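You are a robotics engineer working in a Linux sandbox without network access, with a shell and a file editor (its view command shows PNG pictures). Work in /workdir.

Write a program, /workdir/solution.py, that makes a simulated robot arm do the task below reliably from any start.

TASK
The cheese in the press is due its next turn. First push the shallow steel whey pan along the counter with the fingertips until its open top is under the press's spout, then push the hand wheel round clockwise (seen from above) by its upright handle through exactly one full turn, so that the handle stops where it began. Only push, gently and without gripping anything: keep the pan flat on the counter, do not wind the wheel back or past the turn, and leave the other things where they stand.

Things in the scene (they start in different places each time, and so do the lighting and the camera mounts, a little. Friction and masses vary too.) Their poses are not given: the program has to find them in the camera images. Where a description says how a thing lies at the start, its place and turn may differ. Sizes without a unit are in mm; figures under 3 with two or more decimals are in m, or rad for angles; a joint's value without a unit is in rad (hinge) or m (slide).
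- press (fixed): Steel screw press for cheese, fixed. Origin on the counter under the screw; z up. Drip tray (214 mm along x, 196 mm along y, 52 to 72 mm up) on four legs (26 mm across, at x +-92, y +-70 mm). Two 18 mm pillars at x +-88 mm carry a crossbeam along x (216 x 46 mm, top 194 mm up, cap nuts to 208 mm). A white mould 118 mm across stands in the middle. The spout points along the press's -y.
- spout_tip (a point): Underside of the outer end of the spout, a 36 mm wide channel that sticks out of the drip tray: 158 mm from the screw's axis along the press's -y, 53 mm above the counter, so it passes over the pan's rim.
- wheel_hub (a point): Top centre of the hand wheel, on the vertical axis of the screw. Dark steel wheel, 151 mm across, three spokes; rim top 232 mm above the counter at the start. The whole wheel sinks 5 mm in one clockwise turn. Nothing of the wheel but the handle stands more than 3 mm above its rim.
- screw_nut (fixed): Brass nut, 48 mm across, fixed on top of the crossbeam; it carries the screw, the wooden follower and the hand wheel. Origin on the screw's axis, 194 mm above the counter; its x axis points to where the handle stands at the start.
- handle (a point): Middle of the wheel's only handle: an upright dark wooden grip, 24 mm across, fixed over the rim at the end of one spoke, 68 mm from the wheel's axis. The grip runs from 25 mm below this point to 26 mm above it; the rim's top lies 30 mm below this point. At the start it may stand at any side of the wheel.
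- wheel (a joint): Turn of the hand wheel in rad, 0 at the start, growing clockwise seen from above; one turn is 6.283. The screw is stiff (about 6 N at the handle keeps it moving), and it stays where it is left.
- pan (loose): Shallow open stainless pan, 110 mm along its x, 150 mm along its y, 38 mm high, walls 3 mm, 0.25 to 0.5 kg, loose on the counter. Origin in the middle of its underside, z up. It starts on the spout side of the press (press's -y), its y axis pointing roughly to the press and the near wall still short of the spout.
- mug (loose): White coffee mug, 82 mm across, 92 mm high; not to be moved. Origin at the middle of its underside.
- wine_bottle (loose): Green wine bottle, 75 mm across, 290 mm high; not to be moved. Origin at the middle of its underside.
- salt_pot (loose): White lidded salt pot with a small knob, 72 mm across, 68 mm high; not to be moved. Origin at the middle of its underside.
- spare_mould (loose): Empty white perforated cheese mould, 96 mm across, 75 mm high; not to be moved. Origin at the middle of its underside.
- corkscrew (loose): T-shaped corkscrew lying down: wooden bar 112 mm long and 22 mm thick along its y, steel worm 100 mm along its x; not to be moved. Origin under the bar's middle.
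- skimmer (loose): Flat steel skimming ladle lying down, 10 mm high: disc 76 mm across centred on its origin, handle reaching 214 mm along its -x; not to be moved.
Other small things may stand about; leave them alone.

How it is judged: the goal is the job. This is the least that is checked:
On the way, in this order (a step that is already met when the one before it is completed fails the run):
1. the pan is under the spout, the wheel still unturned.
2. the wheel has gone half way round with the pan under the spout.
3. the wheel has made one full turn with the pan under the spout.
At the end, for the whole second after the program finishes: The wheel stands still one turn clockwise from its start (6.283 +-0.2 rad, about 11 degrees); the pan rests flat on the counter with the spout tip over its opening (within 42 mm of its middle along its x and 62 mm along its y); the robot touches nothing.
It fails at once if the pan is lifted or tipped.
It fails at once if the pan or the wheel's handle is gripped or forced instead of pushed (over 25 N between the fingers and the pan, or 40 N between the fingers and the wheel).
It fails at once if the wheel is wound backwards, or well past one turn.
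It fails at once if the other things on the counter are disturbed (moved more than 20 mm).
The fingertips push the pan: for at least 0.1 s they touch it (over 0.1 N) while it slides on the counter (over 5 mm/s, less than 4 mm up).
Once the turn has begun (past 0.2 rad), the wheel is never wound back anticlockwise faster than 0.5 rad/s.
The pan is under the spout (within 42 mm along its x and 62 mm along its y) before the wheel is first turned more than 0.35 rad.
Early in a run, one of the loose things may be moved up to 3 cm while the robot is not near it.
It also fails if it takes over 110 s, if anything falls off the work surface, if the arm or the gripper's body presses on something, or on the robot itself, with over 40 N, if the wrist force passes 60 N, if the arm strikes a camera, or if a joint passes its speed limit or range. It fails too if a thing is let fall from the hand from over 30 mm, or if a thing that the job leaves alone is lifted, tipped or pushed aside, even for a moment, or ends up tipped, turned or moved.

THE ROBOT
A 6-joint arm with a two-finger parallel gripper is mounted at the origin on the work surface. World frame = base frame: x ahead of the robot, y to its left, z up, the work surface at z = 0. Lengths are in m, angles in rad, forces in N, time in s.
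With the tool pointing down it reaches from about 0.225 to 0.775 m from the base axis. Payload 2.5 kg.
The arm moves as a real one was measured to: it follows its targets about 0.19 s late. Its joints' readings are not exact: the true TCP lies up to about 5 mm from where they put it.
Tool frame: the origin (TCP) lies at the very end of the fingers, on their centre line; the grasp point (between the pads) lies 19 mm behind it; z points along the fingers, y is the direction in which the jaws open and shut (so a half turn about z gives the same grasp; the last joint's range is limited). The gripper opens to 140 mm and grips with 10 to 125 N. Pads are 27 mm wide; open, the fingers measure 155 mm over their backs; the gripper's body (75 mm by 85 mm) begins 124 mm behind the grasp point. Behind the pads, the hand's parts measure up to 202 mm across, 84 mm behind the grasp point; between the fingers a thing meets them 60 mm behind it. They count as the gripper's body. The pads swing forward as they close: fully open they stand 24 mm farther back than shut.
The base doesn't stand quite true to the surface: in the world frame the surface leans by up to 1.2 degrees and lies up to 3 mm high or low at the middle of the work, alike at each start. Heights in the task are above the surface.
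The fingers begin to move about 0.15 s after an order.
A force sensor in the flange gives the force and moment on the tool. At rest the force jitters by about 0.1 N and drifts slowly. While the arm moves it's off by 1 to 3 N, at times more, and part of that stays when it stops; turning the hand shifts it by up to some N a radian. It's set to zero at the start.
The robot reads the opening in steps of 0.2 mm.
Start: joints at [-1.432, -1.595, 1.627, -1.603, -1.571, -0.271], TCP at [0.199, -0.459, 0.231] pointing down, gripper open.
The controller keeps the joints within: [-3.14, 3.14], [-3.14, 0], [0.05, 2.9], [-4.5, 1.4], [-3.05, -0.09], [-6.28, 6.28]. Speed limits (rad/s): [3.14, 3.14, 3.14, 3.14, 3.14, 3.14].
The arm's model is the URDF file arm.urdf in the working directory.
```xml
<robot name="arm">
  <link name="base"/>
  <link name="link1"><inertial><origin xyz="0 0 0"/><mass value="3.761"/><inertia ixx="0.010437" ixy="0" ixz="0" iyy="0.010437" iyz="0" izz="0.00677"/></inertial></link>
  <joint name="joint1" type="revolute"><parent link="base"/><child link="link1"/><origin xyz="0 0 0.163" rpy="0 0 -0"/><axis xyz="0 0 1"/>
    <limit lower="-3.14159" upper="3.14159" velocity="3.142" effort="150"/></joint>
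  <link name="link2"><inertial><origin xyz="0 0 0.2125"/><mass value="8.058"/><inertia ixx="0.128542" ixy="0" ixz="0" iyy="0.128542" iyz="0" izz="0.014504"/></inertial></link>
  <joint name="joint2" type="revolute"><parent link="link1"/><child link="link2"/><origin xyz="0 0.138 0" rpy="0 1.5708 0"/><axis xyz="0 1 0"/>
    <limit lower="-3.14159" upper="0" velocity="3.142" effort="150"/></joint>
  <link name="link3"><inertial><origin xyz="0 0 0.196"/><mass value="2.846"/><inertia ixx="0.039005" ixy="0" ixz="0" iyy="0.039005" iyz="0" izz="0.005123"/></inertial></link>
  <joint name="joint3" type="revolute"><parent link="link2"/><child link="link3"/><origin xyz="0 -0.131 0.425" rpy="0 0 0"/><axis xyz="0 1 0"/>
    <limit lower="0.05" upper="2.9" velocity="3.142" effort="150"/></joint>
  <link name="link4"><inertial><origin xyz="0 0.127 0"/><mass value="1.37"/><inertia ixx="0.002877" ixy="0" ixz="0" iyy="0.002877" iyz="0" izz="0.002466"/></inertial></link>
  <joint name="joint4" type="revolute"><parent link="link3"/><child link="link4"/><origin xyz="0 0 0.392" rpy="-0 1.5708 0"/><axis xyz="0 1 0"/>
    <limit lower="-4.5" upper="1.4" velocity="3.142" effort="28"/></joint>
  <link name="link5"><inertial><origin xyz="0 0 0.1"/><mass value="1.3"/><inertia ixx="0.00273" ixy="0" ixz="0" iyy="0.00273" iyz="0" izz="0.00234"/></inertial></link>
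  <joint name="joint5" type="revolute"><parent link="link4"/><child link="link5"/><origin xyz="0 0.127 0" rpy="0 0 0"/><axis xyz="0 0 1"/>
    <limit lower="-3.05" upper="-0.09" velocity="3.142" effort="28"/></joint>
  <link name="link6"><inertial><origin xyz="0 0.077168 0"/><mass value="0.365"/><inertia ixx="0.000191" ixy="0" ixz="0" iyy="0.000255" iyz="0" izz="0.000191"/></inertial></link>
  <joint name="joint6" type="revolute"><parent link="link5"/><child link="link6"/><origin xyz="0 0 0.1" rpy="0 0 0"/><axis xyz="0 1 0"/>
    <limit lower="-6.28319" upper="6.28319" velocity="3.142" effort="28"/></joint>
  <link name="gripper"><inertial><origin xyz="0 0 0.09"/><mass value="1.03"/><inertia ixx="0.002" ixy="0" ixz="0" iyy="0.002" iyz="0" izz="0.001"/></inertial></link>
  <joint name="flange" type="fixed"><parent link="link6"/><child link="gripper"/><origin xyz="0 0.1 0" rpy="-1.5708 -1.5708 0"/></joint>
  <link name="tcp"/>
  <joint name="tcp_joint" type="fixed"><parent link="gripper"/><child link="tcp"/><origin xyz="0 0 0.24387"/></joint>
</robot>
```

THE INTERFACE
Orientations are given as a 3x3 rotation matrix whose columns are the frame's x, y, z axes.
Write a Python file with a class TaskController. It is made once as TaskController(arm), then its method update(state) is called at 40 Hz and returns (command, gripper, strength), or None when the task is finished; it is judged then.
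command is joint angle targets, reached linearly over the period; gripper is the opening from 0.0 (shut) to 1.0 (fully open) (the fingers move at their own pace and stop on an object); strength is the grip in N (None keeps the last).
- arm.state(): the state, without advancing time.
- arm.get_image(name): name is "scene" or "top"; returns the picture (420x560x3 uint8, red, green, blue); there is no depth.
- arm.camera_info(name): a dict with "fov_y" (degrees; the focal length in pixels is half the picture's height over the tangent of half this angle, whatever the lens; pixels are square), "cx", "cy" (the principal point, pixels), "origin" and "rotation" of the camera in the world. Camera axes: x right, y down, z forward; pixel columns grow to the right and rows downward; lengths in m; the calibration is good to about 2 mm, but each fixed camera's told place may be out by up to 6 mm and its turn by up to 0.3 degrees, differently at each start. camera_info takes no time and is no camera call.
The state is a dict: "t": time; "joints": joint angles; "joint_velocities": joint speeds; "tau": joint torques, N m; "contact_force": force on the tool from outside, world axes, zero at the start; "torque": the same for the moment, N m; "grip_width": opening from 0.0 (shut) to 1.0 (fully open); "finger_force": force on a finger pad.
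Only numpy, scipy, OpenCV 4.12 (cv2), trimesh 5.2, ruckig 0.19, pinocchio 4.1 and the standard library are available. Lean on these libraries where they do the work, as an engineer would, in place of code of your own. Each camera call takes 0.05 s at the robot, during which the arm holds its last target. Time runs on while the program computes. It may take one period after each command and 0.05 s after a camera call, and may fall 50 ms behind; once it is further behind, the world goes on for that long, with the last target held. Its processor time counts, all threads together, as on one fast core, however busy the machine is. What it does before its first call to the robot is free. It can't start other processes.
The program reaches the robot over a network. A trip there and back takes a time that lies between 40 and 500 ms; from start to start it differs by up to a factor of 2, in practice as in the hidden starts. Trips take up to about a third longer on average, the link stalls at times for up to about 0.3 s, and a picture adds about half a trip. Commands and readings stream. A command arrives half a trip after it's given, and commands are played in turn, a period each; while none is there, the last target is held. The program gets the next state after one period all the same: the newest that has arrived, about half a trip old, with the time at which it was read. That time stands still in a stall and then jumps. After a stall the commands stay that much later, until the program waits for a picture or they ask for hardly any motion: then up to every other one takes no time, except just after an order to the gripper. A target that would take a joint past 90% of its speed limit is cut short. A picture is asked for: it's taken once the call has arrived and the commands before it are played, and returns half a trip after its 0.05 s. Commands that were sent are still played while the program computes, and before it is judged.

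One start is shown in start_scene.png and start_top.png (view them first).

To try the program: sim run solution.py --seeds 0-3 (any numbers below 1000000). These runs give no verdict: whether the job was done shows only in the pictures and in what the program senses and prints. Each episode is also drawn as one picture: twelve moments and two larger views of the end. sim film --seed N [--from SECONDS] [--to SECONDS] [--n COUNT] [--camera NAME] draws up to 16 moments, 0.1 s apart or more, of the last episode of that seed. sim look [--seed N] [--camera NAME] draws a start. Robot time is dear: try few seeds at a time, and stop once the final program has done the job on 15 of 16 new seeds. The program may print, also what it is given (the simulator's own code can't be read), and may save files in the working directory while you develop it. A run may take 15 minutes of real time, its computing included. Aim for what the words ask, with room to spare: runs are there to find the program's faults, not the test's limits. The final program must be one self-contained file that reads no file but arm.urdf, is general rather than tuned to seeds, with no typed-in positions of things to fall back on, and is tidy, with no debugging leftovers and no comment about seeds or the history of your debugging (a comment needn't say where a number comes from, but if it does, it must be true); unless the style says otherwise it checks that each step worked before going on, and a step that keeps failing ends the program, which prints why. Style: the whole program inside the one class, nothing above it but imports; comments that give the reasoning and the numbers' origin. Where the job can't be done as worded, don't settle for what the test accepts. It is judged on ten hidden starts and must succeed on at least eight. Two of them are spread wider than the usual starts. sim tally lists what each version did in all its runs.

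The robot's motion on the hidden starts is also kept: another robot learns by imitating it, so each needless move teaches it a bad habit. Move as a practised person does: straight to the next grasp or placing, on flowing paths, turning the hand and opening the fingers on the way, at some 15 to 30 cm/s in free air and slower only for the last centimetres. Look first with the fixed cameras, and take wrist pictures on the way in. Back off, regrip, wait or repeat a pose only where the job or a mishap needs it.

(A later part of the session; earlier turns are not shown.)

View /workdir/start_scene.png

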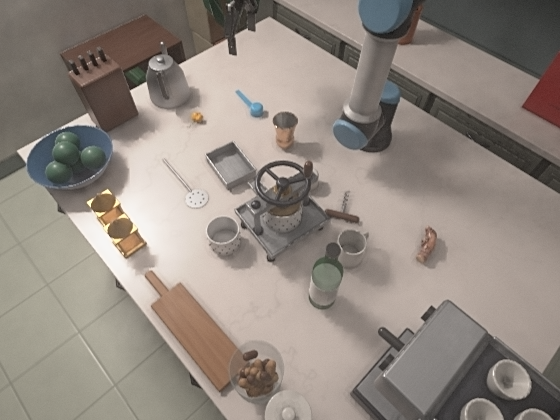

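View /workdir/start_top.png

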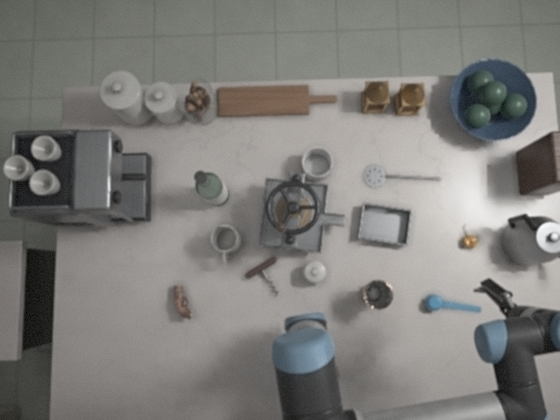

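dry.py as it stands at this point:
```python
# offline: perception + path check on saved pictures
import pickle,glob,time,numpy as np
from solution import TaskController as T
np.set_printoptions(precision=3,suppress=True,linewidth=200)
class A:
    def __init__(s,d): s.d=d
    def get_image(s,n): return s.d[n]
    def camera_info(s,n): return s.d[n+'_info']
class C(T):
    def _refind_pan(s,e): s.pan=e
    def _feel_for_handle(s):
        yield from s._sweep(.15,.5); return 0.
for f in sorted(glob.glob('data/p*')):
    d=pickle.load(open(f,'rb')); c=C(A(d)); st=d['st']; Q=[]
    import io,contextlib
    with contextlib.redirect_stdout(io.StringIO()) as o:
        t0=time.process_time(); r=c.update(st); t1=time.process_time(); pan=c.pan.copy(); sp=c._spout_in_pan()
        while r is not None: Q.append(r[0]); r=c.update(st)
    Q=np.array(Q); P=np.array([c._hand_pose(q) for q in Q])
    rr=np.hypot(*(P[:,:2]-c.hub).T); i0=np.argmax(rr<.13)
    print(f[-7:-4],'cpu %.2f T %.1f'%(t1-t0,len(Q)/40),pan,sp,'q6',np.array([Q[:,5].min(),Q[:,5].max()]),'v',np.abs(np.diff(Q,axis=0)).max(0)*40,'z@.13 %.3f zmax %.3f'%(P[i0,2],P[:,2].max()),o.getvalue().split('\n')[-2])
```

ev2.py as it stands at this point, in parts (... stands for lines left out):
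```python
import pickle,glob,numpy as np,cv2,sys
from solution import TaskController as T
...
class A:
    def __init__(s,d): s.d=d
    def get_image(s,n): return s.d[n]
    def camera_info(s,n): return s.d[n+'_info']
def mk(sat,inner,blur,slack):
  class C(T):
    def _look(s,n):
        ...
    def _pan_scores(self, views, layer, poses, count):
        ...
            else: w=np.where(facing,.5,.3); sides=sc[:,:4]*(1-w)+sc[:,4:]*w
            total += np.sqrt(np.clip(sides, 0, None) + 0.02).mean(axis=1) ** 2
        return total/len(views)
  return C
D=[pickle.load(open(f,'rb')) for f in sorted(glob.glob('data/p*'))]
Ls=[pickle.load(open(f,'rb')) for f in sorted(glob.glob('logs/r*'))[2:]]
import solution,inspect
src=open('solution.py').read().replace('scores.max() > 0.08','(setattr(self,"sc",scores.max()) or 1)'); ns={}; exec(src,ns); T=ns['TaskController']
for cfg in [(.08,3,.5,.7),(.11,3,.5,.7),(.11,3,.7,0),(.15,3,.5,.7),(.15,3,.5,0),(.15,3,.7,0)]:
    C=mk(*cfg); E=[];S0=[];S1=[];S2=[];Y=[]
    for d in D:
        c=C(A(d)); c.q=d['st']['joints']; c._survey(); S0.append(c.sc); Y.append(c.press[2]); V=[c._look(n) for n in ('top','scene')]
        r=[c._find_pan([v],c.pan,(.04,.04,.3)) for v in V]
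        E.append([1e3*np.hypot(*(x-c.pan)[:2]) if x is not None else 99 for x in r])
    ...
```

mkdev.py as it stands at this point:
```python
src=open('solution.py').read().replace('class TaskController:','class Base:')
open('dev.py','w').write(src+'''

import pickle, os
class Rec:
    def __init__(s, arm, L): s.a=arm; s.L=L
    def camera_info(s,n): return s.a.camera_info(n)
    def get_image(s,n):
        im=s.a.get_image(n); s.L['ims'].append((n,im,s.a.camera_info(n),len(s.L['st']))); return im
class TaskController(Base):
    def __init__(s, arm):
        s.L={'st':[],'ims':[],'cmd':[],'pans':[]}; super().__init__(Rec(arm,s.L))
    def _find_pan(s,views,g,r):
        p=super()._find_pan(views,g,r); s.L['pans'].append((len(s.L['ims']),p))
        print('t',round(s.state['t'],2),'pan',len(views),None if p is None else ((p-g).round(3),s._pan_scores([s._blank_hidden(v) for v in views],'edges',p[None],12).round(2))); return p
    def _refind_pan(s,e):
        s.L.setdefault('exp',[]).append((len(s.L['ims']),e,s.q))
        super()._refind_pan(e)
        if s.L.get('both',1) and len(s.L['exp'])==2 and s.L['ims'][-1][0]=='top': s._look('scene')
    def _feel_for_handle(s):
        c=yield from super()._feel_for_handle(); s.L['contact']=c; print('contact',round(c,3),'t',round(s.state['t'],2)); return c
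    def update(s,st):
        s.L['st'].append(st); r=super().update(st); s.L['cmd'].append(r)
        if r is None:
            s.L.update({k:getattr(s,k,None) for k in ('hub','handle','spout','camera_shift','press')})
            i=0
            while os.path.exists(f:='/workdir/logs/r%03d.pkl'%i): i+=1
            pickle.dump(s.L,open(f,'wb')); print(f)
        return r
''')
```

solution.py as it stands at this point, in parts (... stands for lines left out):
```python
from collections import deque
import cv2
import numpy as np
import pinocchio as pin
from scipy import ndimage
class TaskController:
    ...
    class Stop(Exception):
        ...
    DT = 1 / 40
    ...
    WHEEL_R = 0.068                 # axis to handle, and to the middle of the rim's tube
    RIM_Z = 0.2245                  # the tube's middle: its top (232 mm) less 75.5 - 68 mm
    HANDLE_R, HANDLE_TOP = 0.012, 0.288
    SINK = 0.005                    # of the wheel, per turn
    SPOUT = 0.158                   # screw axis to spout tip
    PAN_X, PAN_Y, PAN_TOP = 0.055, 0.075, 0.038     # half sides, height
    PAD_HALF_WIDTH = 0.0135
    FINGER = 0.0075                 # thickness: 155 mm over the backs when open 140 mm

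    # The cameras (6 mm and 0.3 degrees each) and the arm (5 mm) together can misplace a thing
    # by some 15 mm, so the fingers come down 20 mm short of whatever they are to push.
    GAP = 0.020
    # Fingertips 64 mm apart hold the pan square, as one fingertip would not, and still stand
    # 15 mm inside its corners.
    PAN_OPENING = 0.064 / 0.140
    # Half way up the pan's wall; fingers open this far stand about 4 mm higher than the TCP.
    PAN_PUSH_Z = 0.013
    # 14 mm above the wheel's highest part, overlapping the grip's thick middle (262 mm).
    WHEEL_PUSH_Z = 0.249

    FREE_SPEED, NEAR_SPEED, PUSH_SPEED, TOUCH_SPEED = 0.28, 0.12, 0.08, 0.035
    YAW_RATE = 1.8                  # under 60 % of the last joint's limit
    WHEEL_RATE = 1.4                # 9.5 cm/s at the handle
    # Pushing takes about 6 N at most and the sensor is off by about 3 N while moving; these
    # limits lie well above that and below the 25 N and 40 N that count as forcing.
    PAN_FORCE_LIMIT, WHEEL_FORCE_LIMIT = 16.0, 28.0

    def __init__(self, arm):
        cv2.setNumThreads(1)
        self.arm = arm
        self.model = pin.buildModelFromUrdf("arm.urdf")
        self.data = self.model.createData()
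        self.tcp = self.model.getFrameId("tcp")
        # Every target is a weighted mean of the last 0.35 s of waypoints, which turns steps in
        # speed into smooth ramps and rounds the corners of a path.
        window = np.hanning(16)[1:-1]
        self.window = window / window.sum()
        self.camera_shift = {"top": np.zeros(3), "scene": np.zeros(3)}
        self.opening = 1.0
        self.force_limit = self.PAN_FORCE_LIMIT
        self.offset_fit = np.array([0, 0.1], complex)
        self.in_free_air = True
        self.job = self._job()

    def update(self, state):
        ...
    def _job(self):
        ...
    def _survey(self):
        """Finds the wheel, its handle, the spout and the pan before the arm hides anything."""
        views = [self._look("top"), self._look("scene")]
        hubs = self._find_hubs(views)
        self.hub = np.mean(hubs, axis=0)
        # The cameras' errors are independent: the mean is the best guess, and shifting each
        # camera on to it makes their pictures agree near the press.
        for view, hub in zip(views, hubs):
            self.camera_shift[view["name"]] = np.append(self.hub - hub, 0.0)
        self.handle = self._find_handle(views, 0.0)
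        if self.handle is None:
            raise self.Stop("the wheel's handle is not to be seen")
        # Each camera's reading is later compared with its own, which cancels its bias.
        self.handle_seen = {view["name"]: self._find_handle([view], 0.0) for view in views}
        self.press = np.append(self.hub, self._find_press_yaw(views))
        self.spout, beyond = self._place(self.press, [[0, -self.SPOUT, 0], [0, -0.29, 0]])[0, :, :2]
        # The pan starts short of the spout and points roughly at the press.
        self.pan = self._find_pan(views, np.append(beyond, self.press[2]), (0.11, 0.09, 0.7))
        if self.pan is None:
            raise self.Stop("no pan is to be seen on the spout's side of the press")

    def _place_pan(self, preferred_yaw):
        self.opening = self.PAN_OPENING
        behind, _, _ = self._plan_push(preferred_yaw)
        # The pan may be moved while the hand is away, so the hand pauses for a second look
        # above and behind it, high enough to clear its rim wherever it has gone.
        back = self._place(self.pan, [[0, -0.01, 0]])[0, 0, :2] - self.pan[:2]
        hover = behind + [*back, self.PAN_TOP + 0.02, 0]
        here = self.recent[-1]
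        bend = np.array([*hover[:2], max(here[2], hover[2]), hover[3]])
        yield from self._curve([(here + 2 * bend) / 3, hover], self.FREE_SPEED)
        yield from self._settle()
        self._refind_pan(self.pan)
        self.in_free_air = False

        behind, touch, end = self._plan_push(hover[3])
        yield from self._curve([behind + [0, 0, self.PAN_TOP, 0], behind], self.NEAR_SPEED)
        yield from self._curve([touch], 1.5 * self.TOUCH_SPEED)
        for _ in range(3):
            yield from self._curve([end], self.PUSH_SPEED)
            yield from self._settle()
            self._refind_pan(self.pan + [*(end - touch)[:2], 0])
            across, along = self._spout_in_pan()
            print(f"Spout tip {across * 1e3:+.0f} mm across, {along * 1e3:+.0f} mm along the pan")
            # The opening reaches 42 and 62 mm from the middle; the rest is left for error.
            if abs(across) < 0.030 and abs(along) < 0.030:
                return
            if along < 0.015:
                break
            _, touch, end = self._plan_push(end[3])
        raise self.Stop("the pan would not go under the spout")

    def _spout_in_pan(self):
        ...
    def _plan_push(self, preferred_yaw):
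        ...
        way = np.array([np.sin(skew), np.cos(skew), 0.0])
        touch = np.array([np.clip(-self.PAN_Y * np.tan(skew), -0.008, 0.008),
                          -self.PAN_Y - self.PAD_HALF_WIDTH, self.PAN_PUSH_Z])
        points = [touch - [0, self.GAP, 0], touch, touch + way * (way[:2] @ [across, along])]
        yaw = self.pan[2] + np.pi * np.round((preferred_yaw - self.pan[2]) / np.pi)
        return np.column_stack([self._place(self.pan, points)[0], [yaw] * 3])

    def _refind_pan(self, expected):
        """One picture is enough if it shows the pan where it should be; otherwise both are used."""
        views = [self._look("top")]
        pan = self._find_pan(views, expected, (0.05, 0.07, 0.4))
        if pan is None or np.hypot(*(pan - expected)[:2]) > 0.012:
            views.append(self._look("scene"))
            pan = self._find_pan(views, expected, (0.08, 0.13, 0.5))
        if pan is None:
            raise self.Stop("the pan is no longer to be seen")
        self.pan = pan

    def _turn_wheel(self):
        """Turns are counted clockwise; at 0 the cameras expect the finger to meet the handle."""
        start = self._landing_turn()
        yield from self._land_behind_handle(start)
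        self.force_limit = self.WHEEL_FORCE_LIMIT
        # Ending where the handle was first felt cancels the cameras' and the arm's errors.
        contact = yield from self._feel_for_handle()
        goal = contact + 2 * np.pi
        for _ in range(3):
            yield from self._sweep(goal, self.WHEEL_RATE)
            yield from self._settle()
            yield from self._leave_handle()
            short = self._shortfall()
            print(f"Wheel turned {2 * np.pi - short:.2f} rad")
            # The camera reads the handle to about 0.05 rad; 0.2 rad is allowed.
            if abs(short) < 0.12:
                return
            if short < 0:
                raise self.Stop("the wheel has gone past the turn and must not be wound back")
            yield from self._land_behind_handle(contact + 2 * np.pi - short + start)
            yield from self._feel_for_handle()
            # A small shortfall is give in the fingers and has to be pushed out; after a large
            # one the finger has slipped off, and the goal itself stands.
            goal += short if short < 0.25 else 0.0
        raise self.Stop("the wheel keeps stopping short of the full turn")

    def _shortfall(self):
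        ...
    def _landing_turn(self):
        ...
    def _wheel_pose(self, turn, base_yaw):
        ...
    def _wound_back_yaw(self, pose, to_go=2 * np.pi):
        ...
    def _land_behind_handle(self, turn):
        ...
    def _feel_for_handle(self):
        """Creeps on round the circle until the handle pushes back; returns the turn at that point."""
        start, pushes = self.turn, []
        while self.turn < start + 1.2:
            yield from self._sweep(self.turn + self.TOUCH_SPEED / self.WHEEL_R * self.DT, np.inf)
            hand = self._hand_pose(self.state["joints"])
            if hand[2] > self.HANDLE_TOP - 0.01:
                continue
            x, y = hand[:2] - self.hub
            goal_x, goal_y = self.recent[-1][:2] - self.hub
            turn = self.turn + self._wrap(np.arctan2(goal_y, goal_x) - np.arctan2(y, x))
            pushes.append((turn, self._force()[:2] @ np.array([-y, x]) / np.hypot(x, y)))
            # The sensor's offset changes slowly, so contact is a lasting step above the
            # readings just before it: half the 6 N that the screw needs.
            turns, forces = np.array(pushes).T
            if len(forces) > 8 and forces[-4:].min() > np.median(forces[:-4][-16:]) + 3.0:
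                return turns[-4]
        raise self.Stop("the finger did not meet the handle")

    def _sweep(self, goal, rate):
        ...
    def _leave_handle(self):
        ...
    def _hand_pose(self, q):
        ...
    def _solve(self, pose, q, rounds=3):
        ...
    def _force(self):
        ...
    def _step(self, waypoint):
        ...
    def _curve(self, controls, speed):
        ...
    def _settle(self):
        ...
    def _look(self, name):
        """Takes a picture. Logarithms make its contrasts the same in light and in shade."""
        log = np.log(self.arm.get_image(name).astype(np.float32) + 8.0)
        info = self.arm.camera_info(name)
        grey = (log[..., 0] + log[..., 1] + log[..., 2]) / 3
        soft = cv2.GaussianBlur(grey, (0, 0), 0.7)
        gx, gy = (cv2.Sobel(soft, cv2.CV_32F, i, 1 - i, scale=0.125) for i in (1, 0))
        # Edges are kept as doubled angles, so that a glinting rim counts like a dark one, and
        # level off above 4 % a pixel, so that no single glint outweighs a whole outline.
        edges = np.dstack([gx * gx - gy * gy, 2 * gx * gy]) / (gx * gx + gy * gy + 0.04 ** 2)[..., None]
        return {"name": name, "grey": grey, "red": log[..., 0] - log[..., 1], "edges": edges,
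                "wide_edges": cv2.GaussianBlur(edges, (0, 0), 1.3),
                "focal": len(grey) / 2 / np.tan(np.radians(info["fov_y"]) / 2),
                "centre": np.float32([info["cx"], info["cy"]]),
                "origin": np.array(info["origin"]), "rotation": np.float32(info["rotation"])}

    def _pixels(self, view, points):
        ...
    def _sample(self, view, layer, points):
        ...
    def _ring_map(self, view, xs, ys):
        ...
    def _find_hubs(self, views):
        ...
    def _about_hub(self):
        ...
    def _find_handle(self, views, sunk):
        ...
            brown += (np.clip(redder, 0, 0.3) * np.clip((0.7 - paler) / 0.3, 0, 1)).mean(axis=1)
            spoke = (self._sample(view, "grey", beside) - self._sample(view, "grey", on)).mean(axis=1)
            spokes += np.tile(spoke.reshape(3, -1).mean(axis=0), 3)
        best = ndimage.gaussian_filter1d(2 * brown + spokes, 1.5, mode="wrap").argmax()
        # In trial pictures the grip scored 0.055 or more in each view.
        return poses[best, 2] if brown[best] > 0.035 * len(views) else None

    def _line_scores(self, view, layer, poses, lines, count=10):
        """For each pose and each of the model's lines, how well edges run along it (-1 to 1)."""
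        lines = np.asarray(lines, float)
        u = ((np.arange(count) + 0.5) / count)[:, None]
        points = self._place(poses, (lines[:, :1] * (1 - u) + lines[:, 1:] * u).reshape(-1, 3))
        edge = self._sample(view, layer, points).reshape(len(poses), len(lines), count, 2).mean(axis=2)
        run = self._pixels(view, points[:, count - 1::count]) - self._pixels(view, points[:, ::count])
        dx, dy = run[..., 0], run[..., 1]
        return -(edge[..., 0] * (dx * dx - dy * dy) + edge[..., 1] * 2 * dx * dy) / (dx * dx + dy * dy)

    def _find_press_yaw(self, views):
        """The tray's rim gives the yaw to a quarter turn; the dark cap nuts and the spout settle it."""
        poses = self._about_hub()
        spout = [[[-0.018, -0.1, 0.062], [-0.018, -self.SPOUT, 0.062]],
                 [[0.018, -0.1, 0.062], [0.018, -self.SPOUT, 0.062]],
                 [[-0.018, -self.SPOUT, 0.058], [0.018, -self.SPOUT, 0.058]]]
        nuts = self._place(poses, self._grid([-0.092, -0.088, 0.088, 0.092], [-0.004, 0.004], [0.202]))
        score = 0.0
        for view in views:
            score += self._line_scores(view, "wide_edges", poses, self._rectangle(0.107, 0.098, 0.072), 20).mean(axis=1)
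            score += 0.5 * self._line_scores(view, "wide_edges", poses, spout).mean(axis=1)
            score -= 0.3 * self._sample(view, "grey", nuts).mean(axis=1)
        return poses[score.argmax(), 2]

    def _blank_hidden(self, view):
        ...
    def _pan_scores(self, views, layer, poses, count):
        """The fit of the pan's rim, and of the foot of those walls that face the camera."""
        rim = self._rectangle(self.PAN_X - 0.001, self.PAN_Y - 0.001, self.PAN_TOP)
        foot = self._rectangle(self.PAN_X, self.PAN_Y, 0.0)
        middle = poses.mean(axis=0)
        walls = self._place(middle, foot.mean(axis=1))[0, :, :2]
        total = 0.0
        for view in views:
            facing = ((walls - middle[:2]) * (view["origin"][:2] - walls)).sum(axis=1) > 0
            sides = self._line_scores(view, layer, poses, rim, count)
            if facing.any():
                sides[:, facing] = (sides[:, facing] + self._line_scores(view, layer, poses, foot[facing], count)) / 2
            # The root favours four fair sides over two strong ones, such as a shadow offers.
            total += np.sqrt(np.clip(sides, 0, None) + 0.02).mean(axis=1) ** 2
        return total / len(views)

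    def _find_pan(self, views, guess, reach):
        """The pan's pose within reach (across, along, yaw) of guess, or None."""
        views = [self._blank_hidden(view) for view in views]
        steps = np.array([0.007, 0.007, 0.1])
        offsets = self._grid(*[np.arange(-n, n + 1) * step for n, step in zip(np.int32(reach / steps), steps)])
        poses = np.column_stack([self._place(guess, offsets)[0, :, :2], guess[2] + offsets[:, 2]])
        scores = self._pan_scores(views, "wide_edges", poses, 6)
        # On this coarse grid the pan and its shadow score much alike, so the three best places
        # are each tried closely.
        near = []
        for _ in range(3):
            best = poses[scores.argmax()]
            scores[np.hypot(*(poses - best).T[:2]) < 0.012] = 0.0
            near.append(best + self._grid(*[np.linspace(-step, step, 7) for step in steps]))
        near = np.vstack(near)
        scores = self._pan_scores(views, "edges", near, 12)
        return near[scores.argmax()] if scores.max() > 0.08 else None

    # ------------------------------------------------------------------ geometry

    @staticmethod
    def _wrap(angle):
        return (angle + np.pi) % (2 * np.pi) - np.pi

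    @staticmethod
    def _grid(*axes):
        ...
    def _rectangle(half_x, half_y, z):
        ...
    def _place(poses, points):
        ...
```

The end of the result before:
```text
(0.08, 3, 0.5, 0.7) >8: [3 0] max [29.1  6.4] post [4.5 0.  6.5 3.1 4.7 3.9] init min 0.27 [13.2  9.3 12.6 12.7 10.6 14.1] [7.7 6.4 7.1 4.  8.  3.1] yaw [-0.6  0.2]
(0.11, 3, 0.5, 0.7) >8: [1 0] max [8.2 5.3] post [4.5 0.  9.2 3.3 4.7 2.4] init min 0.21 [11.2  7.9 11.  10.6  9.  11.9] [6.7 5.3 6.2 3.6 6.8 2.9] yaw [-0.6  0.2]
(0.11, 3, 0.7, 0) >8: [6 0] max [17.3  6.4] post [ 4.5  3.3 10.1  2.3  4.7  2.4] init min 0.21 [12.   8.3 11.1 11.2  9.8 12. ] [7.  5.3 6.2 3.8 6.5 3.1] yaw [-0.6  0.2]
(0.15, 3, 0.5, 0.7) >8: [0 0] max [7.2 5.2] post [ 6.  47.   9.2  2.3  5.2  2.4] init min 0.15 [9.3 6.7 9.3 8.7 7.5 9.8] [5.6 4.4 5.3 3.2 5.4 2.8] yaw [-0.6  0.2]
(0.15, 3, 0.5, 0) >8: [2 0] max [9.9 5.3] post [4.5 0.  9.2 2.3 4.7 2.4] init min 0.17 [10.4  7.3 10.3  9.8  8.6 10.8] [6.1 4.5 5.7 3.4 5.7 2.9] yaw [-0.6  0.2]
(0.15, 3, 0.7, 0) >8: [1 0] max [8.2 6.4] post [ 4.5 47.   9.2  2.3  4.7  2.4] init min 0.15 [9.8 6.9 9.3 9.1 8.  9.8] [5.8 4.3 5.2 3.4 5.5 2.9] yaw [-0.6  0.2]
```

```bash
cd /workdir; python - <<'E'
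s=open('solution.py').read()
def rep(a,b):
    global s
    assert s.count(a)==1,a
    s=s.replace(a,b)
def between(a,b,new):
    global s
    i=s.index(a); j=s.index(b,i); s=s[:i]+new+s[j:]
rep("soft = cv2.GaussianBlur(grey, (0, 0), 0.7)","soft = cv2.GaussianBlur(grey, (0, 0), 0.5)")
between("        # Edges are kept as doubled",'                "focal"','''        # Edges are kept as doubled angles, so that a glinting rim counts like a dark one, and
        # level off above 11 % a pixel, so that no single glint outweighs a whole outline. The
        # third channel is 1 where the picture counts.
        level = gx * gx + gy * gy + 0.11 ** 2
        edges = np.dstack([(gx * gx - gy * gy) / level, 2 * gx * gy / level, np.ones_like(grey)])
        return {"name": name, "grey": grey, "red": log[..., 0] - log[..., 1],
                "edges": cv2.GaussianBlur(edges, (0, 0), 0.7),
                "wide_edges": cv2.GaussianBlur(edges, (0, 0), 1.3),
''')
rep('''how well edges run along it (-1 to 1)."""''','''how well edges run along it (-1 to 1)
        and the share of it that is in sight."""''')
rep("count, 2).mean","count, 3).mean")
rep('''        return -(edge[..., 0] * (dx * dx - dy * dy) + edge[..., 1] * 2 * dx * dy) / (dx * dx + dy * dy)
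''','''        fit = -(edge[..., 0] * (dx * dx - dy * dy) + edge[..., 1] * 2 * dx * dy) / (dx * dx + dy * dy)
        return np.array([fit, edge[..., 2]])
''')
between('''        score = 0.0
''',"        return poses[score.argmax(), 2]",'''        tray = self._rectangle(0.107, 0.098, 0.072)
        score = 0.0
        for view in views:
            score += self._line_scores(view, "wide_edges", poses, tray, 20)[0].mean(axis=1)
            score += 0.5 * self._line_scores(view, "wide_edges", poses, spout, 10)[0].mean(axis=1)
            score -= 0.2 * self._sample(view, "grey", nuts).mean(axis=1)
''')
rep("lines, count=10)","lines, count)")
between('''        """The fit of the pan's rim''',"    def _find_pan",'''        """How well the parts of the pan's outline that are in sight fit the pictures (0 to 1)."""
        rim = self._rectangle(self.PAN_X - 0.001, self.PAN_Y - 0.001, self.PAN_TOP)
        foot = self._rectangle(self.PAN_X, self.PAN_Y, 0.0)
        floor = self._rectangle(self.PAN_X - 0.003, self.PAN_Y - 0.003, 0.003)
        middle = poses.mean(axis=0)
        walls = self._place(middle, foot.mean(axis=1))[0, :, :2]
        total = weight = 0.0
        for view in views:
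            # A wall shows its rim and, from outside, its foot or, from inside, the fainter floor line.
            outside = ((walls - middle[:2]) * (view["origin"][:2] - walls)).sum(axis=1) > 0
            lower, share = np.where(outside[:, None, None], foot, floor), np.where(outside, 0.5, 0.3)
            fit, seen = (self._line_scores(view, layer, poses, rim, count) * (1 - share)
                         + self._line_scores(view, layer, poses, lower, count) * share)
            # The root favours four fair sides over two strong ones, such as a shadow offers.
            total += np.sqrt(np.clip(fit, 0, None) * seen).sum(axis=1)
            weight += seen.sum(axis=1)
        # The extra half side keeps a pose that is almost wholly hidden from scoring well.
        return (total / (weight + 0.5)) ** 2

''')
# motion
rep('''        yield from self._curve([touch], 1.5 * self.TOUCH_SPEED)
''','''        # Slowly until 6 mm past the expected touch, so that the pan is never struck.
        yield from self._curve([touch + (end - touch) * 0.006 / np.linalg.norm(end - touch)], self.TOUCH_SPEED)
''')
rep("0.28, 0.12, 0.08, 0.035","0.28, 0.12, 0.08, 0.045")
between("    def _refind_pan","    def _turn_wheel",'''    def _refind_pan(self, expected):
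        """Both cameras are needed: in one alone a shadow, the wrist or the wheel can mislead."""
        self.pan = self._find_pan([self._look("top"), self._look("scene")], expected, (0.05, 0.05, 0.4))
        if self.pan is None:
            raise self.Stop("the pan is not where it should be")

''')
rep("abs(across) < 0.030 and abs(along) < 0.030","abs(across) < 0.032 and abs(along) < 0.040")
rep("if along < 0.015:","if along < 0.02:")
rep("so the fingers come down 20 mm short","so the fingers come down 22 mm short")
rep("GAP = 0.020","GAP = 0.022")
rep('''        goal = contact + 2 * np.pi
''','''        # In trials the give in the arm and fingers left the wheel 0.025 rad short on average.
        goal = contact + 2 * np.pi + 0.025
''')
rep("abs(short) < 0.12","abs(short) < 0.14")
open('solution.py','w').write(s)
E
cat > ev3.py <<'E'
import pickle,glob,numpy as np,re,time
np.set_printoptions(precision=2,suppress=True,linewidth=220)
src=re.sub(r'scores.max\(\) > [0-9.]+','(setattr(self,"sc",scores.max()) or 1)',open('solution.py').read()).replace("        return poses[score.argmax(), 2]","        self.ps=score.max()-np.roll(score,-score.argmax())[25:-25].max()\n        return poses[score.argmax(), 2]"); ns={}; exec(src,ns); C=ns['TaskController']
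class A:
    def __init__(s,d): s.d=d
    def get_image(s,n): return s.d[n]
    def camera_info(s,n): return s.d[n+'_info']
D=[pickle.load(open(f,'rb')) for f in sorted(glob.glob('data/p*'))]
Ls=[pickle.load(open(f,'rb')) for f in sorted(glob.glob('logs/r*'))[2:]]
E=[];S0=[];S1=[];S2=[];Y=[];P=[];PS=[]
for d in D:
    c=C(A(d)); c.q=d['st']['joints']; t=time.time(); c._survey(); t=time.time()-t; S0.append(c.sc); Y.append(c.press[2]); PS.append(c.ps); V=[c._look(n) for n in ('top','scene')]
    r=[c._find_pan([v],c.pan,(.04,.04,.3)) for v in V]
    E.append([1e3*np.hypot(*(x-c.pan)[:2]) for x in r])
E=np.array(E)
for L in Ls:
    if len(L.get('exp',[]))<2: continue
    k,e,q=L['exp'][1]; d={}
    for n,im,info,_ in L['ims'][k:k+2]: d[n]=im; d[n+'_info']=info
    c=C(A(d)); c.q=q; c.hub=L['hub']; c.press=L['press']; c.camera_shift=L['camera_shift']; V=[c._look(n) for n in ('top','scene')]
    p=c._find_pan(V,e,(.05,.05,.4)); P.append(1e3*np.hypot(*(p-e)[:2])); S1.append(c.sc)
    c._find_pan(V,e+[0.0,-.25,0],(.05,.05,.4)); S2.append(c.sc)
print('cpu',t,'>8:',(E>8).sum(0),'max',E.max(0),'\npost',np.array(P),'\ninit',np.sort(S0),'\npost',np.array(S1),'\nabsent',np.array(S2),'\nyaw',np.array(Y),'\nmargin',np.sort(PS))
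E
python ev3.py
```

```text
cpu 0.19650578498840332 >8: [1 0] max [8.17 6.59] 
post [ 5.99 23.16  9.2   3.33  5.25  2.43] 
init [0.18 0.19 0.19 0.22 0.22 0.22 0.23 0.23 0.23 0.23 0.24 0.25 0.25 0.27 0.28 0.3  0.3  0.3  0.31 0.32 0.33 0.33 0.34 0.36 0.37 0.37 0.38 0.4 ] 
post [0.24 0.15 0.21 0.19 0.17 0.23] 
absent [0.05 0.03 0.04 0.12 0.04 0.02] 
yaw [-0.24 -0.02  0.02 -0.47 -0.1  -0.21  0.02 -0.33  0.19 -0.38 -0.23  0.02 -0.24  0.16 -0.4  -0.02 -0.09 -0.05 -0.26 -0.58 -0.24 -0.14  0.09 -0.56 -0.02 -0.05  0.07  0.17] 
margin [0.07 0.07 0.09 0.1  0.11 0.12 0.13 0.13 0.13 0.13 0.14 0.14 0.14 0.14 0.15 0.15 0.15 0.16 0.17 0.17 0.18 0.19 0.19 0.2  0.21 0.22 0.22 0.28]
```

```bash
cd /workdir; python - <<'E'
s=open('solution.py').read()
def rep(a,b):
    global s
    assert s.count(a)==1,a
    s=s.replace(a,b)
def between(a,b,new):
    global s
    i=s.index(a); j=s.index(b,i); s=s[:i]+new+s[j:]
between("        self.press = np.append(","    def _place_pan",'''        # Without its spout the press looks the same from behind, so the two likeliest yaws are
        # each judged together with the pan, which starts beyond the spout, roughly in line.
        readings = []
        for yaw, press_fit in self._find_press_yaws(views):
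            self.press = np.append(self.hub, yaw)
            beyond = self._place(self.press, [[0, -self.SPOUT - self.PAN_Y - 0.05, 0]])[0, 0, :2]
            pan, pan_fit = self._find_pan(views, np.append(beyond, yaw), (0.11, 0.09, 0.7))
            readings.append((press_fit + pan_fit, pan_fit, self.press, pan))
        _, pan_fit, self.press, self.pan = max(readings, key=lambda reading: reading[0])
        if pan_fit < self.PAN_LEAST_FIT:
            raise self.Stop("no pan is to be seen on the spout's side of the press")
        self.spout = self._place(self.press, [[0, -self.SPOUT, 0]])[0, 0, :2]

''')
between("        self.pan = self._find_pan([self._look",'            raise self.Stop("the pan is not where','''        self.pan, fit = self._find_pan([self._look("top"), self._look("scene")], expected, (0.05, 0.05, 0.4))
        if fit < self.PAN_LEAST_FIT:
''')
rep("_find_press_yaw(self","_find_press_yaws(self")
rep('''"""The tray's rim gives the yaw to a quarter turn; the dark cap nuts and the spout settle it."""''','''"""The two best yaws, with their scores, by the tray's rim, the spout and the dark cap nuts."""''')
rep('''        return poses[score.argmax(), 2]
''','''        peaks = np.flatnonzero(score == ndimage.maximum_filter1d(score, 61, mode="wrap"))
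        return [(poses[i, 2], score[i]) for i in peaks[np.argsort(-score[peaks])[:2]]]
''')
rep("of guess, or None.","of guess, and how well it fits.")
between('''        scores = self._pan_scores(views, "edges", near, 12)''',"    # ------------------------------------------------------------------ geometry",'''        scores = self._pan_scores(views, "edges", near, 12)
        # Where little of the pan shows, near ties go to the pose nearest the guess.
        best = np.argmax(scores * (1 - 0.2 * np.hypot(*(near - guess).T[:2]) / reach[0]))
        return near[best], scores[best]

''')
rep('''
    def __init__''','''    # In trial pictures the pan scored 0.15 or more, and places without it mostly under 0.06.
    PAN_LEAST_FIT = 0.08

    def __init__''')
rep("are each tried closely","are each tried closely") 
open('solution.py','w').write(s)
s=open('mkdev.py').read()
i=s.index("    def _find_pan"); j=s.index("    def _feel")
s=s[:i]+'''    def _find_pan(s,views,g,r):
        p,f=super()._find_pan(views,g,r); s.L['pans'].append((len(s.L['ims']),p))
        print('t %.2f pan'%s.state['t'],(p-g).round(3),'%.2f'%f); return p,f
    def _refind_pan(s,e):
        s.L.setdefault('exp',[]).append((len(s.L['ims']),e,s.q))
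        super()._refind_pan(e)
'''+s[j:]
open('mkdev.py','w').write(s)
E
cat > ev3.py <<'E'
import pickle,glob,numpy as np
from solution import TaskController as C
np.set_printoptions(precision=2,suppress=True,linewidth=220)
class A:
    def __init__(s,d): s.d=d
    def get_image(s,n): return s.d[n]
    def camera_info(s,n): return s.d[n+'_info']
for f in sorted(glob.glob('logs/r*'))[2:]:
    L=pickle.load(open(f,'rb')); out=[]
    for k,e,q in L['exp']:
        d={}
        for n,im,info,_ in L['ims'][k:k+2]: d[n]=im; d[n+'_info']=info
        if len(d)<2: continue
        c=C(A(d)); c.q=q; c.hub=L['hub']; c.press=L['press']; c.camera_shift=L['camera_shift']; V=[c._look(n) for n in ('top','scene')]
        p,s=c._find_pan(V,e,(.05,.05,.4)); out+= [(p-e)[:2]*1e3,round(float(s),2)]
        if k==2: out.append(max(np.hypot(*(c._find_pan(V,p+[.03*np.cos(a),.03*np.sin(a),0],(.05,.05,.4))[0]-p)[:2]) for a in np.arange(8)*.785).round(4))
    print(f,*out)
E
python ev3.py; python mkdev.py; python dry.py | cut -c1-90
```

```text
logs/r002.pkl [ 2.08 -4.21] 0.24 0.002 [-4.47  3.98] 0.24
logs/r003.pkl [-6.7  -1.71] 0.22 0.0025 [0. 0.] 0.15
000 cpu 0.46 T 14.2 [ 0.499 -0.073 -0.411] [-0.012  0.111] q6 [-3.855  2.88 ] v [0.567 0.3
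001 cpu 0.34 T 14.5 [ 0.563 -0.21   0.016] [0.002 0.127] q6 [-3.29   3.439] v [0.514 0.415
002 cpu 0.32 T 14.4 [ 0.603 -0.264  0.051] [-0.01   0.132] q6 [-2.367  4.777] v [0.549 0.4
003 cpu 0.31 T 14.0 [ 0.42  -0.115 -0.771] [-0.027  0.101] q6 [-1.724  5.241] v [0.619 0.3
004 cpu 0.34 T 13.8 [ 0.459 -0.213 -0.271] [0.011 0.103] q6 [-2.216  5.681] v [0.547 0.314
005 cpu 0.32 T 14.3 [ 0.506 -0.192 -0.009] [0.02  0.124] q6 [-2.658  4.115] v [0.495 0.37 
006 cpu 0.33 T 14.6 [ 0.567 -0.107 -0.116] [-0.027  0.115] q6 [-2.649  4.232] v [0.566 0.4
007 cpu 0.35 T 14.0 [ 0.508 -0.208 -0.332] [-0.012  0.119] q6 [-2.072  5.118] v [0.51  0.3
008 cpu 0.32 T 14.5 [ 0.552 -0.094  0.059] [0.   0.12] q6 [-3.075  3.659] v [0.565 0.398 0
009 cpu 0.32 T 13.9 [ 0.45  -0.224 -0.384] [-0.024  0.112] q6 [-2.128  5.393] v [0.579 0.3
010 cpu 0.32 T 14.1 [ 0.435 -0.224 -0.46 ] [-0.     0.121] q6 [-3.234  3.601] v [0.597 0.2
011 cpu 0.31 T 14.2 [ 0.54  -0.131 -0.083] [0.001 0.102] q6 [-2.831  4.043] v [0.542 0.383
012 cpu 0.30 T 13.9 [ 0.461 -0.163 -0.211] [-0.019  0.109] q6 [-2.185  5.445] v [0.594 0.3
013 cpu 0.29 T 14.4 [ 0.542 -0.233 -0.11 ] [-0.025  0.111] q6 [-2.441  4.546] v [0.534 0.4
014 cpu 0.33 T 14.0 [ 0.448 -0.179 -0.201] [0.025 0.102] q6 [-2.632  4.135] v [0.517 0.33 
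015 cpu 0.32 T 14.2 [ 0.497 -0.07   0.183] [0.    0.106] q6 [-3.751  3.044] v [0.569 0.377
016 cpu 0.34 T 14.4 [ 0.553 -0.26   0.046] [0.033 0.105] q6 [-3.006  3.845] v [0.469 0.419
017 cpu 0.34 T 14.8 [ 0.586 -0.287  0.014] [-0.003  0.128] q6 [-1.364  5.361] v [0.557 0.4
018 cpu 0.34 T 14.8 [ 0.529 -0.088 -0.128] [0.021 0.127] q6 [-3.793  2.903] v [0.568 0.412
019 cpu 0.33 T 14.2 [ 0.433 -0.156 -0.609] [0.001 0.108] q6 [-3.467  3.223] v [0.51  0.469
020 cpu 0.32 T 14.2 [ 0.561 -0.216 -0.344] [-0.02  0.12] q6 [-3.625  3.13 ] v [0.536 0.393
021 cpu 0.32 T 14.2 [ 0.569 -0.155 -0.04 ] [-0.008  0.115] q6 [-2.196  5.429] v [0.558 0.4
022 cpu 0.31 T 14.4 [ 0.467 -0.174 -0.179] [-0.009  0.12 ] q6 [-2.942  3.978] v [0.617 0.3
023 cpu 0.33 T 13.9 [ 0.43  -0.198 -0.625] [-0.018  0.12 ] q6 [-1.919  5.047] v [0.543 0.3
024 cpu 0.33 T 14.7 [ 0.529 -0.148  0.183] [0.043 0.119] q6 [-2.517  4.465] v [0.516 0.392
025 cpu 0.35 T 14.0 [ 0.484 -0.218 -0.086] [-0.013  0.108] q6 [-2.328  5.338] v [0.507 0.3
026 cpu 0.36 T 14.2 [ 0.534 -0.235  0.003] [-0.008  0.125] q6 [-2.366  4.675] v [0.478 0.4
027 cpu 0.33 T 14.2 [ 0.541 -0.092  0.008] [-0.006  0.106] q6 [-2.193  4.644] v [0.564 0.3
Traceback (most recent call last):
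  File "/workdir/ev3.py", line 14, in <module>
    c=C(A(d)); c.q=q; c.hub=L['hub']; c.press=L['press']; c.camera_shift=L['camera_shift']; V=[c._look(n) for n in ('top','scene')]
                                                                                               ~~~~~~~^^^
  File "/workdir/solution.py", line 356, in _look
    log = np.log(self.arm.get_image(name).astype(np.float32) + 8.0)
                 ~~~~~~~~~~~~~~~~~~^^^^^^
  File "/workdir/ev3.py", line 6, in get_image
    def get_image(s,n): return s.d[n]
                               ~~~^^^
KeyError: 'scene'
```

```bash
cd /workdir; python - <<'E'
s=open('solution.py').read()
def rep(a,b):
    global s
    assert s.count(a)==1,a
    s=s.replace(a,b)
rep('''        start, pushes = self.turn, []
        while self.turn < start + 1.2:
''','''        start, pushes = self.turn, {}
        # 2 rad covers the gap, the cameras' error and a reading that comes over a second late.
        while self.turn < start + 2.0:
''')
rep('''            pushes.append((turn, self._force()[:2] @ np.array([-y, x]) / np.hypot(x, y)))
''','''            # Kept by time, so that a reading repeated during a stall counts once.
            pushes[self.state["t"]] = turn, self._force()[:2] @ np.array([-y, x]) / np.hypot(x, y)
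''')
rep("np.array(pushes).T","np.array(list(pushes.values())).T")
open('solution.py','w').write(s)
E
python mkdev.py; cp dev.py dev_retry.py; cat >> dev_retry.py <<'E'
    def _sweep(s,goal,rate):
        if rate==s.WHEEL_RATE and not hasattr(s,'once'): s.once=1; goal-=0.6
        yield from super()._sweep(goal,rate)
E
sim run dev_retry.py --seeds 0
```

```text
seed 0: ran (21.83 s, 0.25 s of it while the program computed)
  peaks (forces smoothed over 0.04 s; joint_speed as a share of its limit): {'wrist_N': 16.68, 'joint_speed': 0.5}
  printed:
    t 0.00 pan [ 0.006  0.02  -0.3  ] 0.23
    t 0.00 pan [-0.047  0.066  0.567] 0.05
    t 2.52 pan [0. 0. 0.] 0.25
    t 6.01 pan [0.002 0.    0.033] 0.17
    Spout tip -2 mm across, -2 mm along the pan
    contact -0.022 t 10.91
    Wheel turned 5.69 rad
    contact 5.659 t 18.54
    Wheel turned 6.28 rad
    /workdir/logs/r008.pkl
seed 0 drawn, picture: /workdir/pics/film_39_0.png
1 run
```

```bash
cd /workdir; python - <<'E'
s=open('solution.py').read()
a='''        self._refind_pan(self.pan)
        self.in_free_air = False
'''
assert a in s
s=s.replace(a,'''        first_seen = self.pan
        self._refind_pan(first_seen)
        if (moved := np.hypot(*(self.pan - first_seen)[:2])) > 0.01:
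            print(f"The pan has moved {moved * 1e3:.0f} mm since the first look")
        self.in_free_air = False
''')
open('solution.py','w').write(s)
E
sed -n 1,300p solution.py; awk 'length>115' solution.py
```

```text
from collections import deque

import cv2
import numpy as np
import pinocchio as pin
from scipy import ndimage


class TaskController:
    """Pushes the whey pan under the spout, then pushes the hand wheel once round.

    Things are found by laying their known outlines over the two fixed cameras' pictures.
    The hand always points down, so its pose is (x, y, z, yaw), yaw being the direction in
    which the jaws open. A thing's pose is (x, y, yaw). Units are m, rad, s and N.
    """

    class Stop(Exception):
        """A step cannot be done; the message says why."""

    DT = 1 / 40

    # Sizes from the task description.
    WHEEL_R = 0.068                 # axis to handle, and to the middle of the rim's tube
    RIM_Z = 0.2245                  # the tube's middle: its top (232 mm) less 75.5 - 68 mm
    HANDLE_R, HANDLE_TOP = 0.012, 0.288
    SINK = 0.005                    # of the wheel, per turn
    SPOUT = 0.158                   # screw axis to spout tip
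    PAN_X, PAN_Y, PAN_TOP = 0.055, 0.075, 0.038     # half sides, height
    PAD_HALF_WIDTH = 0.0135
    FINGER = 0.0075                 # thickness: 155 mm over the backs when open 140 mm

    # The cameras (6 mm and 0.3 degrees each) and the arm (5 mm) together can misplace a thing
    # by some 15 mm, so the fingers come down 22 mm short of whatever they are to push.
    GAP = 0.022
    # Fingertips 64 mm apart hold the pan square, as one fingertip would not, and still stand
    # 15 mm inside its corners.
    PAN_OPENING = 0.064 / 0.140
    # Half way up the pan's wall; fingers open this far stand about 4 mm higher than the TCP.
    PAN_PUSH_Z = 0.013
    # 14 mm above the wheel's highest part, overlapping the grip's thick middle (262 mm).
    WHEEL_PUSH_Z = 0.249

    FREE_SPEED, NEAR_SPEED, PUSH_SPEED, TOUCH_SPEED = 0.28, 0.12, 0.08, 0.045
    YAW_RATE = 1.8                  # under 60 % of the last joint's limit
    WHEEL_RATE = 1.4                # 9.5 cm/s at the handle
    # Pushing takes about 6 N at most and the sensor is off by about 3 N while moving; these
    # limits lie well above that and below the 25 N and 40 N that count as forcing.
    PAN_FORCE_LIMIT, WHEEL_FORCE_LIMIT = 16.0, 28.0
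    # In trial pictures the pan scored 0.15 or more, and places without it mostly under 0.06.
    PAN_LEAST_FIT = 0.08

    def __init__(self, arm):
        cv2.setNumThreads(1)
        self.arm = arm
        self.model = pin.buildModelFromUrdf("arm.urdf")
        self.data = self.model.createData()
        self.tcp = self.model.getFrameId("tcp")
        # Every target is a weighted mean of the last 0.35 s of waypoints, which turns steps in
        # speed into smooth ramps and rounds the corners of a path.
        window = np.hanning(16)[1:-1]
        self.window = window / window.sum()
        self.camera_shift = {"top": np.zeros(3), "scene": np.zeros(3)}
        self.opening = 1.0
        self.force_limit = self.PAN_FORCE_LIMIT
        self.offset_fit = np.array([0, 0.1], complex)
        self.in_free_air = True
        self.job = self._job()

    def update(self, state):
        self.state = state
        try:
            return next(self.job, None)
        except self.Stop as why:
            print(f"Stopped at {state['t']:.1f} s: {why}")
            return None

    # ------------------------------------------------------------------ the job

    def _job(self):
        self.q = np.array(self.state["joints"], float)
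        self.recent = deque([self._hand_pose(self.q)] * len(self.window), len(self.window))
        self.first_yaw = self.recent[-1][3]
        self._survey()
        # The hand turns with the wheel, so the last joint has to be wound back for that; the
        # winding is shared between the way to the pan and the way to the wheel.
        wheel_yaw = self._wound_back_yaw(self._wheel_pose(self._landing_turn(), 0.0))
        yield from self._place_pan((self.recent[-1][3] + wheel_yaw) / 2)
        yield from self._turn_wheel()

    def _survey(self):
        """Finds the wheel, its handle, the spout and the pan before the arm hides anything."""
        views = [self._look("top"), self._look("scene")]
        hubs = self._find_hubs(views)
        self.hub = np.mean(hubs, axis=0)
        # The cameras' errors are independent: the mean is the best guess, and shifting each
        # camera on to it makes their pictures agree near the press.
        for view, hub in zip(views, hubs):
            self.camera_shift[view["name"]] = np.append(self.hub - hub, 0.0)
        self.handle = self._find_handle(views, 0.0)
        if self.handle is None:
            raise self.Stop("the wheel's handle is not to be seen")
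        # Each camera's reading is later compared with its own, which cancels its bias.
        self.handle_seen = {view["name"]: self._find_handle([view], 0.0) for view in views}
        # Without its spout the press looks the same from behind, so the two likeliest yaws are
        # each judged together with the pan, which starts beyond the spout, roughly in line.
        readings = []
        for yaw, press_fit in self._find_press_yaws(views):
            self.press = np.append(self.hub, yaw)
            beyond = self._place(self.press, [[0, -self.SPOUT - self.PAN_Y - 0.05, 0]])[0, 0, :2]
            pan, pan_fit = self._find_pan(views, np.append(beyond, yaw), (0.11, 0.09, 0.7))
            readings.append((press_fit + pan_fit, pan_fit, self.press, pan))
        _, pan_fit, self.press, self.pan = max(readings, key=lambda reading: reading[0])
        if pan_fit < self.PAN_LEAST_FIT:
            raise self.Stop("no pan is to be seen on the spout's side of the press")
        self.spout = self._place(self.press, [[0, -self.SPOUT, 0]])[0, 0, :2]

    def _place_pan(self, preferred_yaw):
        self.opening = self.PAN_OPENING
        behind, _, _ = self._plan_push(preferred_yaw)
        # The pan may be moved while the hand is away, so the hand pauses for a second look
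        # above and behind it, high enough to clear its rim wherever it has gone.
        back = self._place(self.pan, [[0, -0.01, 0]])[0, 0, :2] - self.pan[:2]
        hover = behind + [*back, self.PAN_TOP + 0.02, 0]
        here = self.recent[-1]
        bend = np.array([*hover[:2], max(here[2], hover[2]), hover[3]])
        yield from self._curve([(here + 2 * bend) / 3, hover], self.FREE_SPEED)
        yield from self._settle()
        first_seen = self.pan
        self._refind_pan(first_seen)
        if (moved := np.hypot(*(self.pan - first_seen)[:2])) > 0.01:
            print(f"The pan has moved {moved * 1e3:.0f} mm since the first look")
        self.in_free_air = False

        behind, touch, end = self._plan_push(hover[3])
        yield from self._curve([behind + [0, 0, self.PAN_TOP, 0], behind], self.NEAR_SPEED)
        # Slowly until 6 mm past the expected touch, so that the pan is never struck.
        yield from self._curve([touch + (end - touch) * 0.006 / np.linalg.norm(end - touch)], self.TOUCH_SPEED)
        for _ in range(3):
            yield from self._curve([end], self.PUSH_SPEED)
            yield from self._settle()
            self._refind_pan(self.pan + [*(end - touch)[:2], 0])
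            across, along = self._spout_in_pan()
            print(f"Spout tip {across * 1e3:+.0f} mm across, {along * 1e3:+.0f} mm along the pan")
            # The opening reaches 42 and 62 mm from the middle; the rest is left for error.
            if abs(across) < 0.032 and abs(along) < 0.040:
                return
            if along < 0.02:
                break
            _, touch, end = self._plan_push(end[3])
        raise self.Stop("the pan would not go under the spout")

    def _spout_in_pan(self):
        return self._place([0, 0, -self.pan[2]], [[*(self.spout - self.pan[:2]), 0]])[0, 0, :2]

    def _plan_push(self, preferred_yaw):
        """Hand poses behind the pan, touching it, and with its middle under the spout.

        The pan slides without turning while the line of the push through its middle passes
        between the fingertips: with the hand up to 8 mm off centre, up to 0.55 rad askew.
        """
        across, along = self._spout_in_pan()
        skew = np.clip(np.arctan2(across, along), -0.55, 0.55)
        way = np.array([np.sin(skew), np.cos(skew), 0.0])
        touch = np.array([np.clip(-self.PAN_Y * np.tan(skew), -0.008, 0.008),
                          -self.PAN_Y - self.PAD_HALF_WIDTH, self.PAN_PUSH_Z])
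        points = [touch - [0, self.GAP, 0], touch, touch + way * (way[:2] @ [across, along])]
        yaw = self.pan[2] + np.pi * np.round((preferred_yaw - self.pan[2]) / np.pi)
        return np.column_stack([self._place(self.pan, points)[0], [yaw] * 3])

    def _refind_pan(self, expected):
        """Both cameras are needed: in one alone a shadow, the wrist or the wheel can mislead."""
        self.pan, fit = self._find_pan([self._look("top"), self._look("scene")], expected, (0.05, 0.05, 0.4))
        if fit < self.PAN_LEAST_FIT:
            raise self.Stop("the pan is not where it should be")

    def _turn_wheel(self):
        """Turns are counted clockwise; at 0 the cameras expect the finger to meet the handle."""
        start = self._landing_turn()
        yield from self._land_behind_handle(start)
        self.force_limit = self.WHEEL_FORCE_LIMIT
        # Ending where the handle was first felt cancels the cameras' and the arm's errors.
        contact = yield from self._feel_for_handle()
        # In trials the give in the arm and fingers left the wheel 0.025 rad short on average.
        goal = contact + 2 * np.pi + 0.025
        for _ in range(3):
            yield from self._sweep(goal, self.WHEEL_RATE)
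            yield from self._settle()
            yield from self._leave_handle()
            short = self._shortfall()
            print(f"Wheel turned {2 * np.pi - short:.2f} rad")
            # The camera reads the handle to about 0.05 rad; 0.2 rad is allowed.
            if abs(short) < 0.14:
                return
            if short < 0:
                raise self.Stop("the wheel has gone past the turn and must not be wound back")
            yield from self._land_behind_handle(contact + 2 * np.pi - short + start)
            yield from self._feel_for_handle()
            # A small shortfall is give in the fingers and has to be pushed out; after a large
            # one the finger has slipped off, and the goal itself stands.
            goal += short if short < 0.25 else 0.0
        raise self.Stop("the wheel keeps stopping short of the full turn")

    def _shortfall(self):
        """How far the handle stands short of where it began."""
        for name in ("scene", "top"):
            before, now = self.handle_seen[name], self._find_handle([self._look(name)], self.SINK)
            if now is not None:
                sound = before is not None and abs(self._wrap(before - self.handle)) < 0.1
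                return self._wrap(now - (before if sound else self.handle))
        raise self.Stop("the handle is hidden, so the turn could not be checked")

    def _landing_turn(self):
        return -self.GAP / (self.WHEEL_R * 0.9)

    def _wheel_pose(self, turn, base_yaw):
        """The shut fingers trail the handle and push it with one finger's flat back.

        That back is 27 mm wide, so the handle stays on it though the axis is not known exactly.
        Its plane passes through the axis, so the handle's rubbing along it does not brake the wheel.
        """
        trail = np.arcsin(self.HANDLE_R / self.WHEEL_R)
        bearing = self.handle + trail - turn
        tip = [self.WHEEL_R * np.cos(trail), self.FINGER, self.WHEEL_PUSH_Z - self.SINK * turn / (2 * np.pi)]
        return np.append(self._place([*self.hub, bearing], [tip]), bearing + np.pi / 2 + base_yaw)

    def _wound_back_yaw(self, pose, to_go=2 * np.pi):
        """Of pose's yaws, half turns apart, the nearest that leaves the last joint room to go."""
        now = self.recent[-1][3]
        joint = self._solve(np.append(pose[:3], now), self.q, 25)[5]
        # A clockwise turn raises the last joint. 1 rad is kept for the run-up, for the base's
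        # swing and as margin.
        least = now + joint - (2 * np.pi - to_go - 1.0)
        halves = max(np.round((now - pose[3]) / np.pi), np.ceil((least - pose[3]) / np.pi))
        return pose[3] + np.pi * halves

    def _land_behind_handle(self, turn):
        """Up, over the wheel and down behind the handle in one arc, shutting the fingers."""
        pose = self._wheel_pose(turn, 0.0)
        self.base_yaw = self._wound_back_yaw(pose, 2 * np.pi - max(turn, 0.0)) - pose[3]
        self.turn = turn
        land = self._wheel_pose(turn, self.base_yaw)
        above = np.array([*land[:2], self.HANDLE_TOP + 0.015, land[3]])
        here = self.recent[-1]
        if here[2] < self.PAN_TOP:
            # Slant away from the pan's wall so as not to drag it up, and neither turn nor shut
            # the fingers until they are above its rim.
            away = self._place(self.pan, [[0, -0.012, 0]])[0, 0, :2] - self.pan[:2]
            yield from self._curve([here + [*away, 0.008, 0], here + [*away, 0.06, 0]], self.NEAR_SPEED)
            here = self.recent[-1]
        self.opening = 0.0
        self.in_free_air = True
        crest = self.HANDLE_TOP + 0.09
        yield from self._curve([[*here[:2], crest - 0.03, (here[3] + land[3]) / 2],
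                                [*here[:2], crest, land[3]], [*land[:2], crest, land[3]], above],
                               self.FREE_SPEED)
        self.in_free_air = False
        yield from self._curve([land], self.NEAR_SPEED)

    def _feel_for_handle(self):
        """Creeps on round the circle until the handle pushes back; returns the turn at that point."""
        start, pushes = self.turn, {}
        # 2 rad covers the gap, the cameras' error and a reading that comes over a second late.
        while self.turn < start + 2.0:
            yield from self._sweep(self.turn + self.TOUCH_SPEED / self.WHEEL_R * self.DT, np.inf)
            hand = self._hand_pose(self.state["joints"])
            if hand[2] > self.HANDLE_TOP - 0.01:
                continue
            x, y = hand[:2] - self.hub
            goal_x, goal_y = self.recent[-1][:2] - self.hub
            turn = self.turn + self._wrap(np.arctan2(goal_y, goal_x) - np.arctan2(y, x))
            # Kept by time, so that a reading repeated during a stall counts once.
            pushes[self.state["t"]] = turn, self._force()[:2] @ np.array([-y, x]) / np.hypot(x, y)
            # The sensor's offset changes slowly, so contact is a lasting step above the
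            # readings just before it: half the 6 N that the screw needs.
            turns, forces = np.array(list(pushes.values())).T
            if len(forces) > 8 and forces[-4:].min() > np.median(forces[:-4][-16:]) + 3.0:
                return turns[-4]
        raise self.Stop("the finger did not meet the handle")

    def _sweep(self, goal, rate):
        steps = max(1, int(np.ceil(abs(goal - self.turn) / (rate * self.DT))))
        for self.turn in np.linspace(self.turn, goal, steps + 1)[1:]:
            yield self._step(self._wheel_pose(self.turn, self.base_yaw))

    def _leave_handle(self):
        """Backs off the handle and rises out of the scene camera's sight of the wheel."""
        off = self._wheel_pose(self.turn - 0.2, self.base_yaw)
        off[3] = self.recent[-1][3]
        aside = self.hub - self.arm.camera_info("scene")["origin"][:2]
        aside *= 0.03 / np.linalg.norm(aside)
        yield from self._curve([off, off + [0, 0, 0.06, 0], off + [0, 0, 0.09, 0],
                                off + [*aside, 0.11, 0]], 0.18)
        yield from self._settle()

    # ------------------------------------------------------------------ moving

    def _hand_pose(self, q):
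        pin.framesForwardKinematics(self.model, self.data, np.asarray(q, float))
        frame = self.data.oMf[self.tcp]
        return np.append(frame.translation, np.arctan2(frame.rotation[1, 1], frame.rotation[0, 1]))
        corners = np.array([[-half_x, -half_y, z], [half_x, -half_y, z], [half_x, half_y, z], [-half_x, half_y, z]])
```

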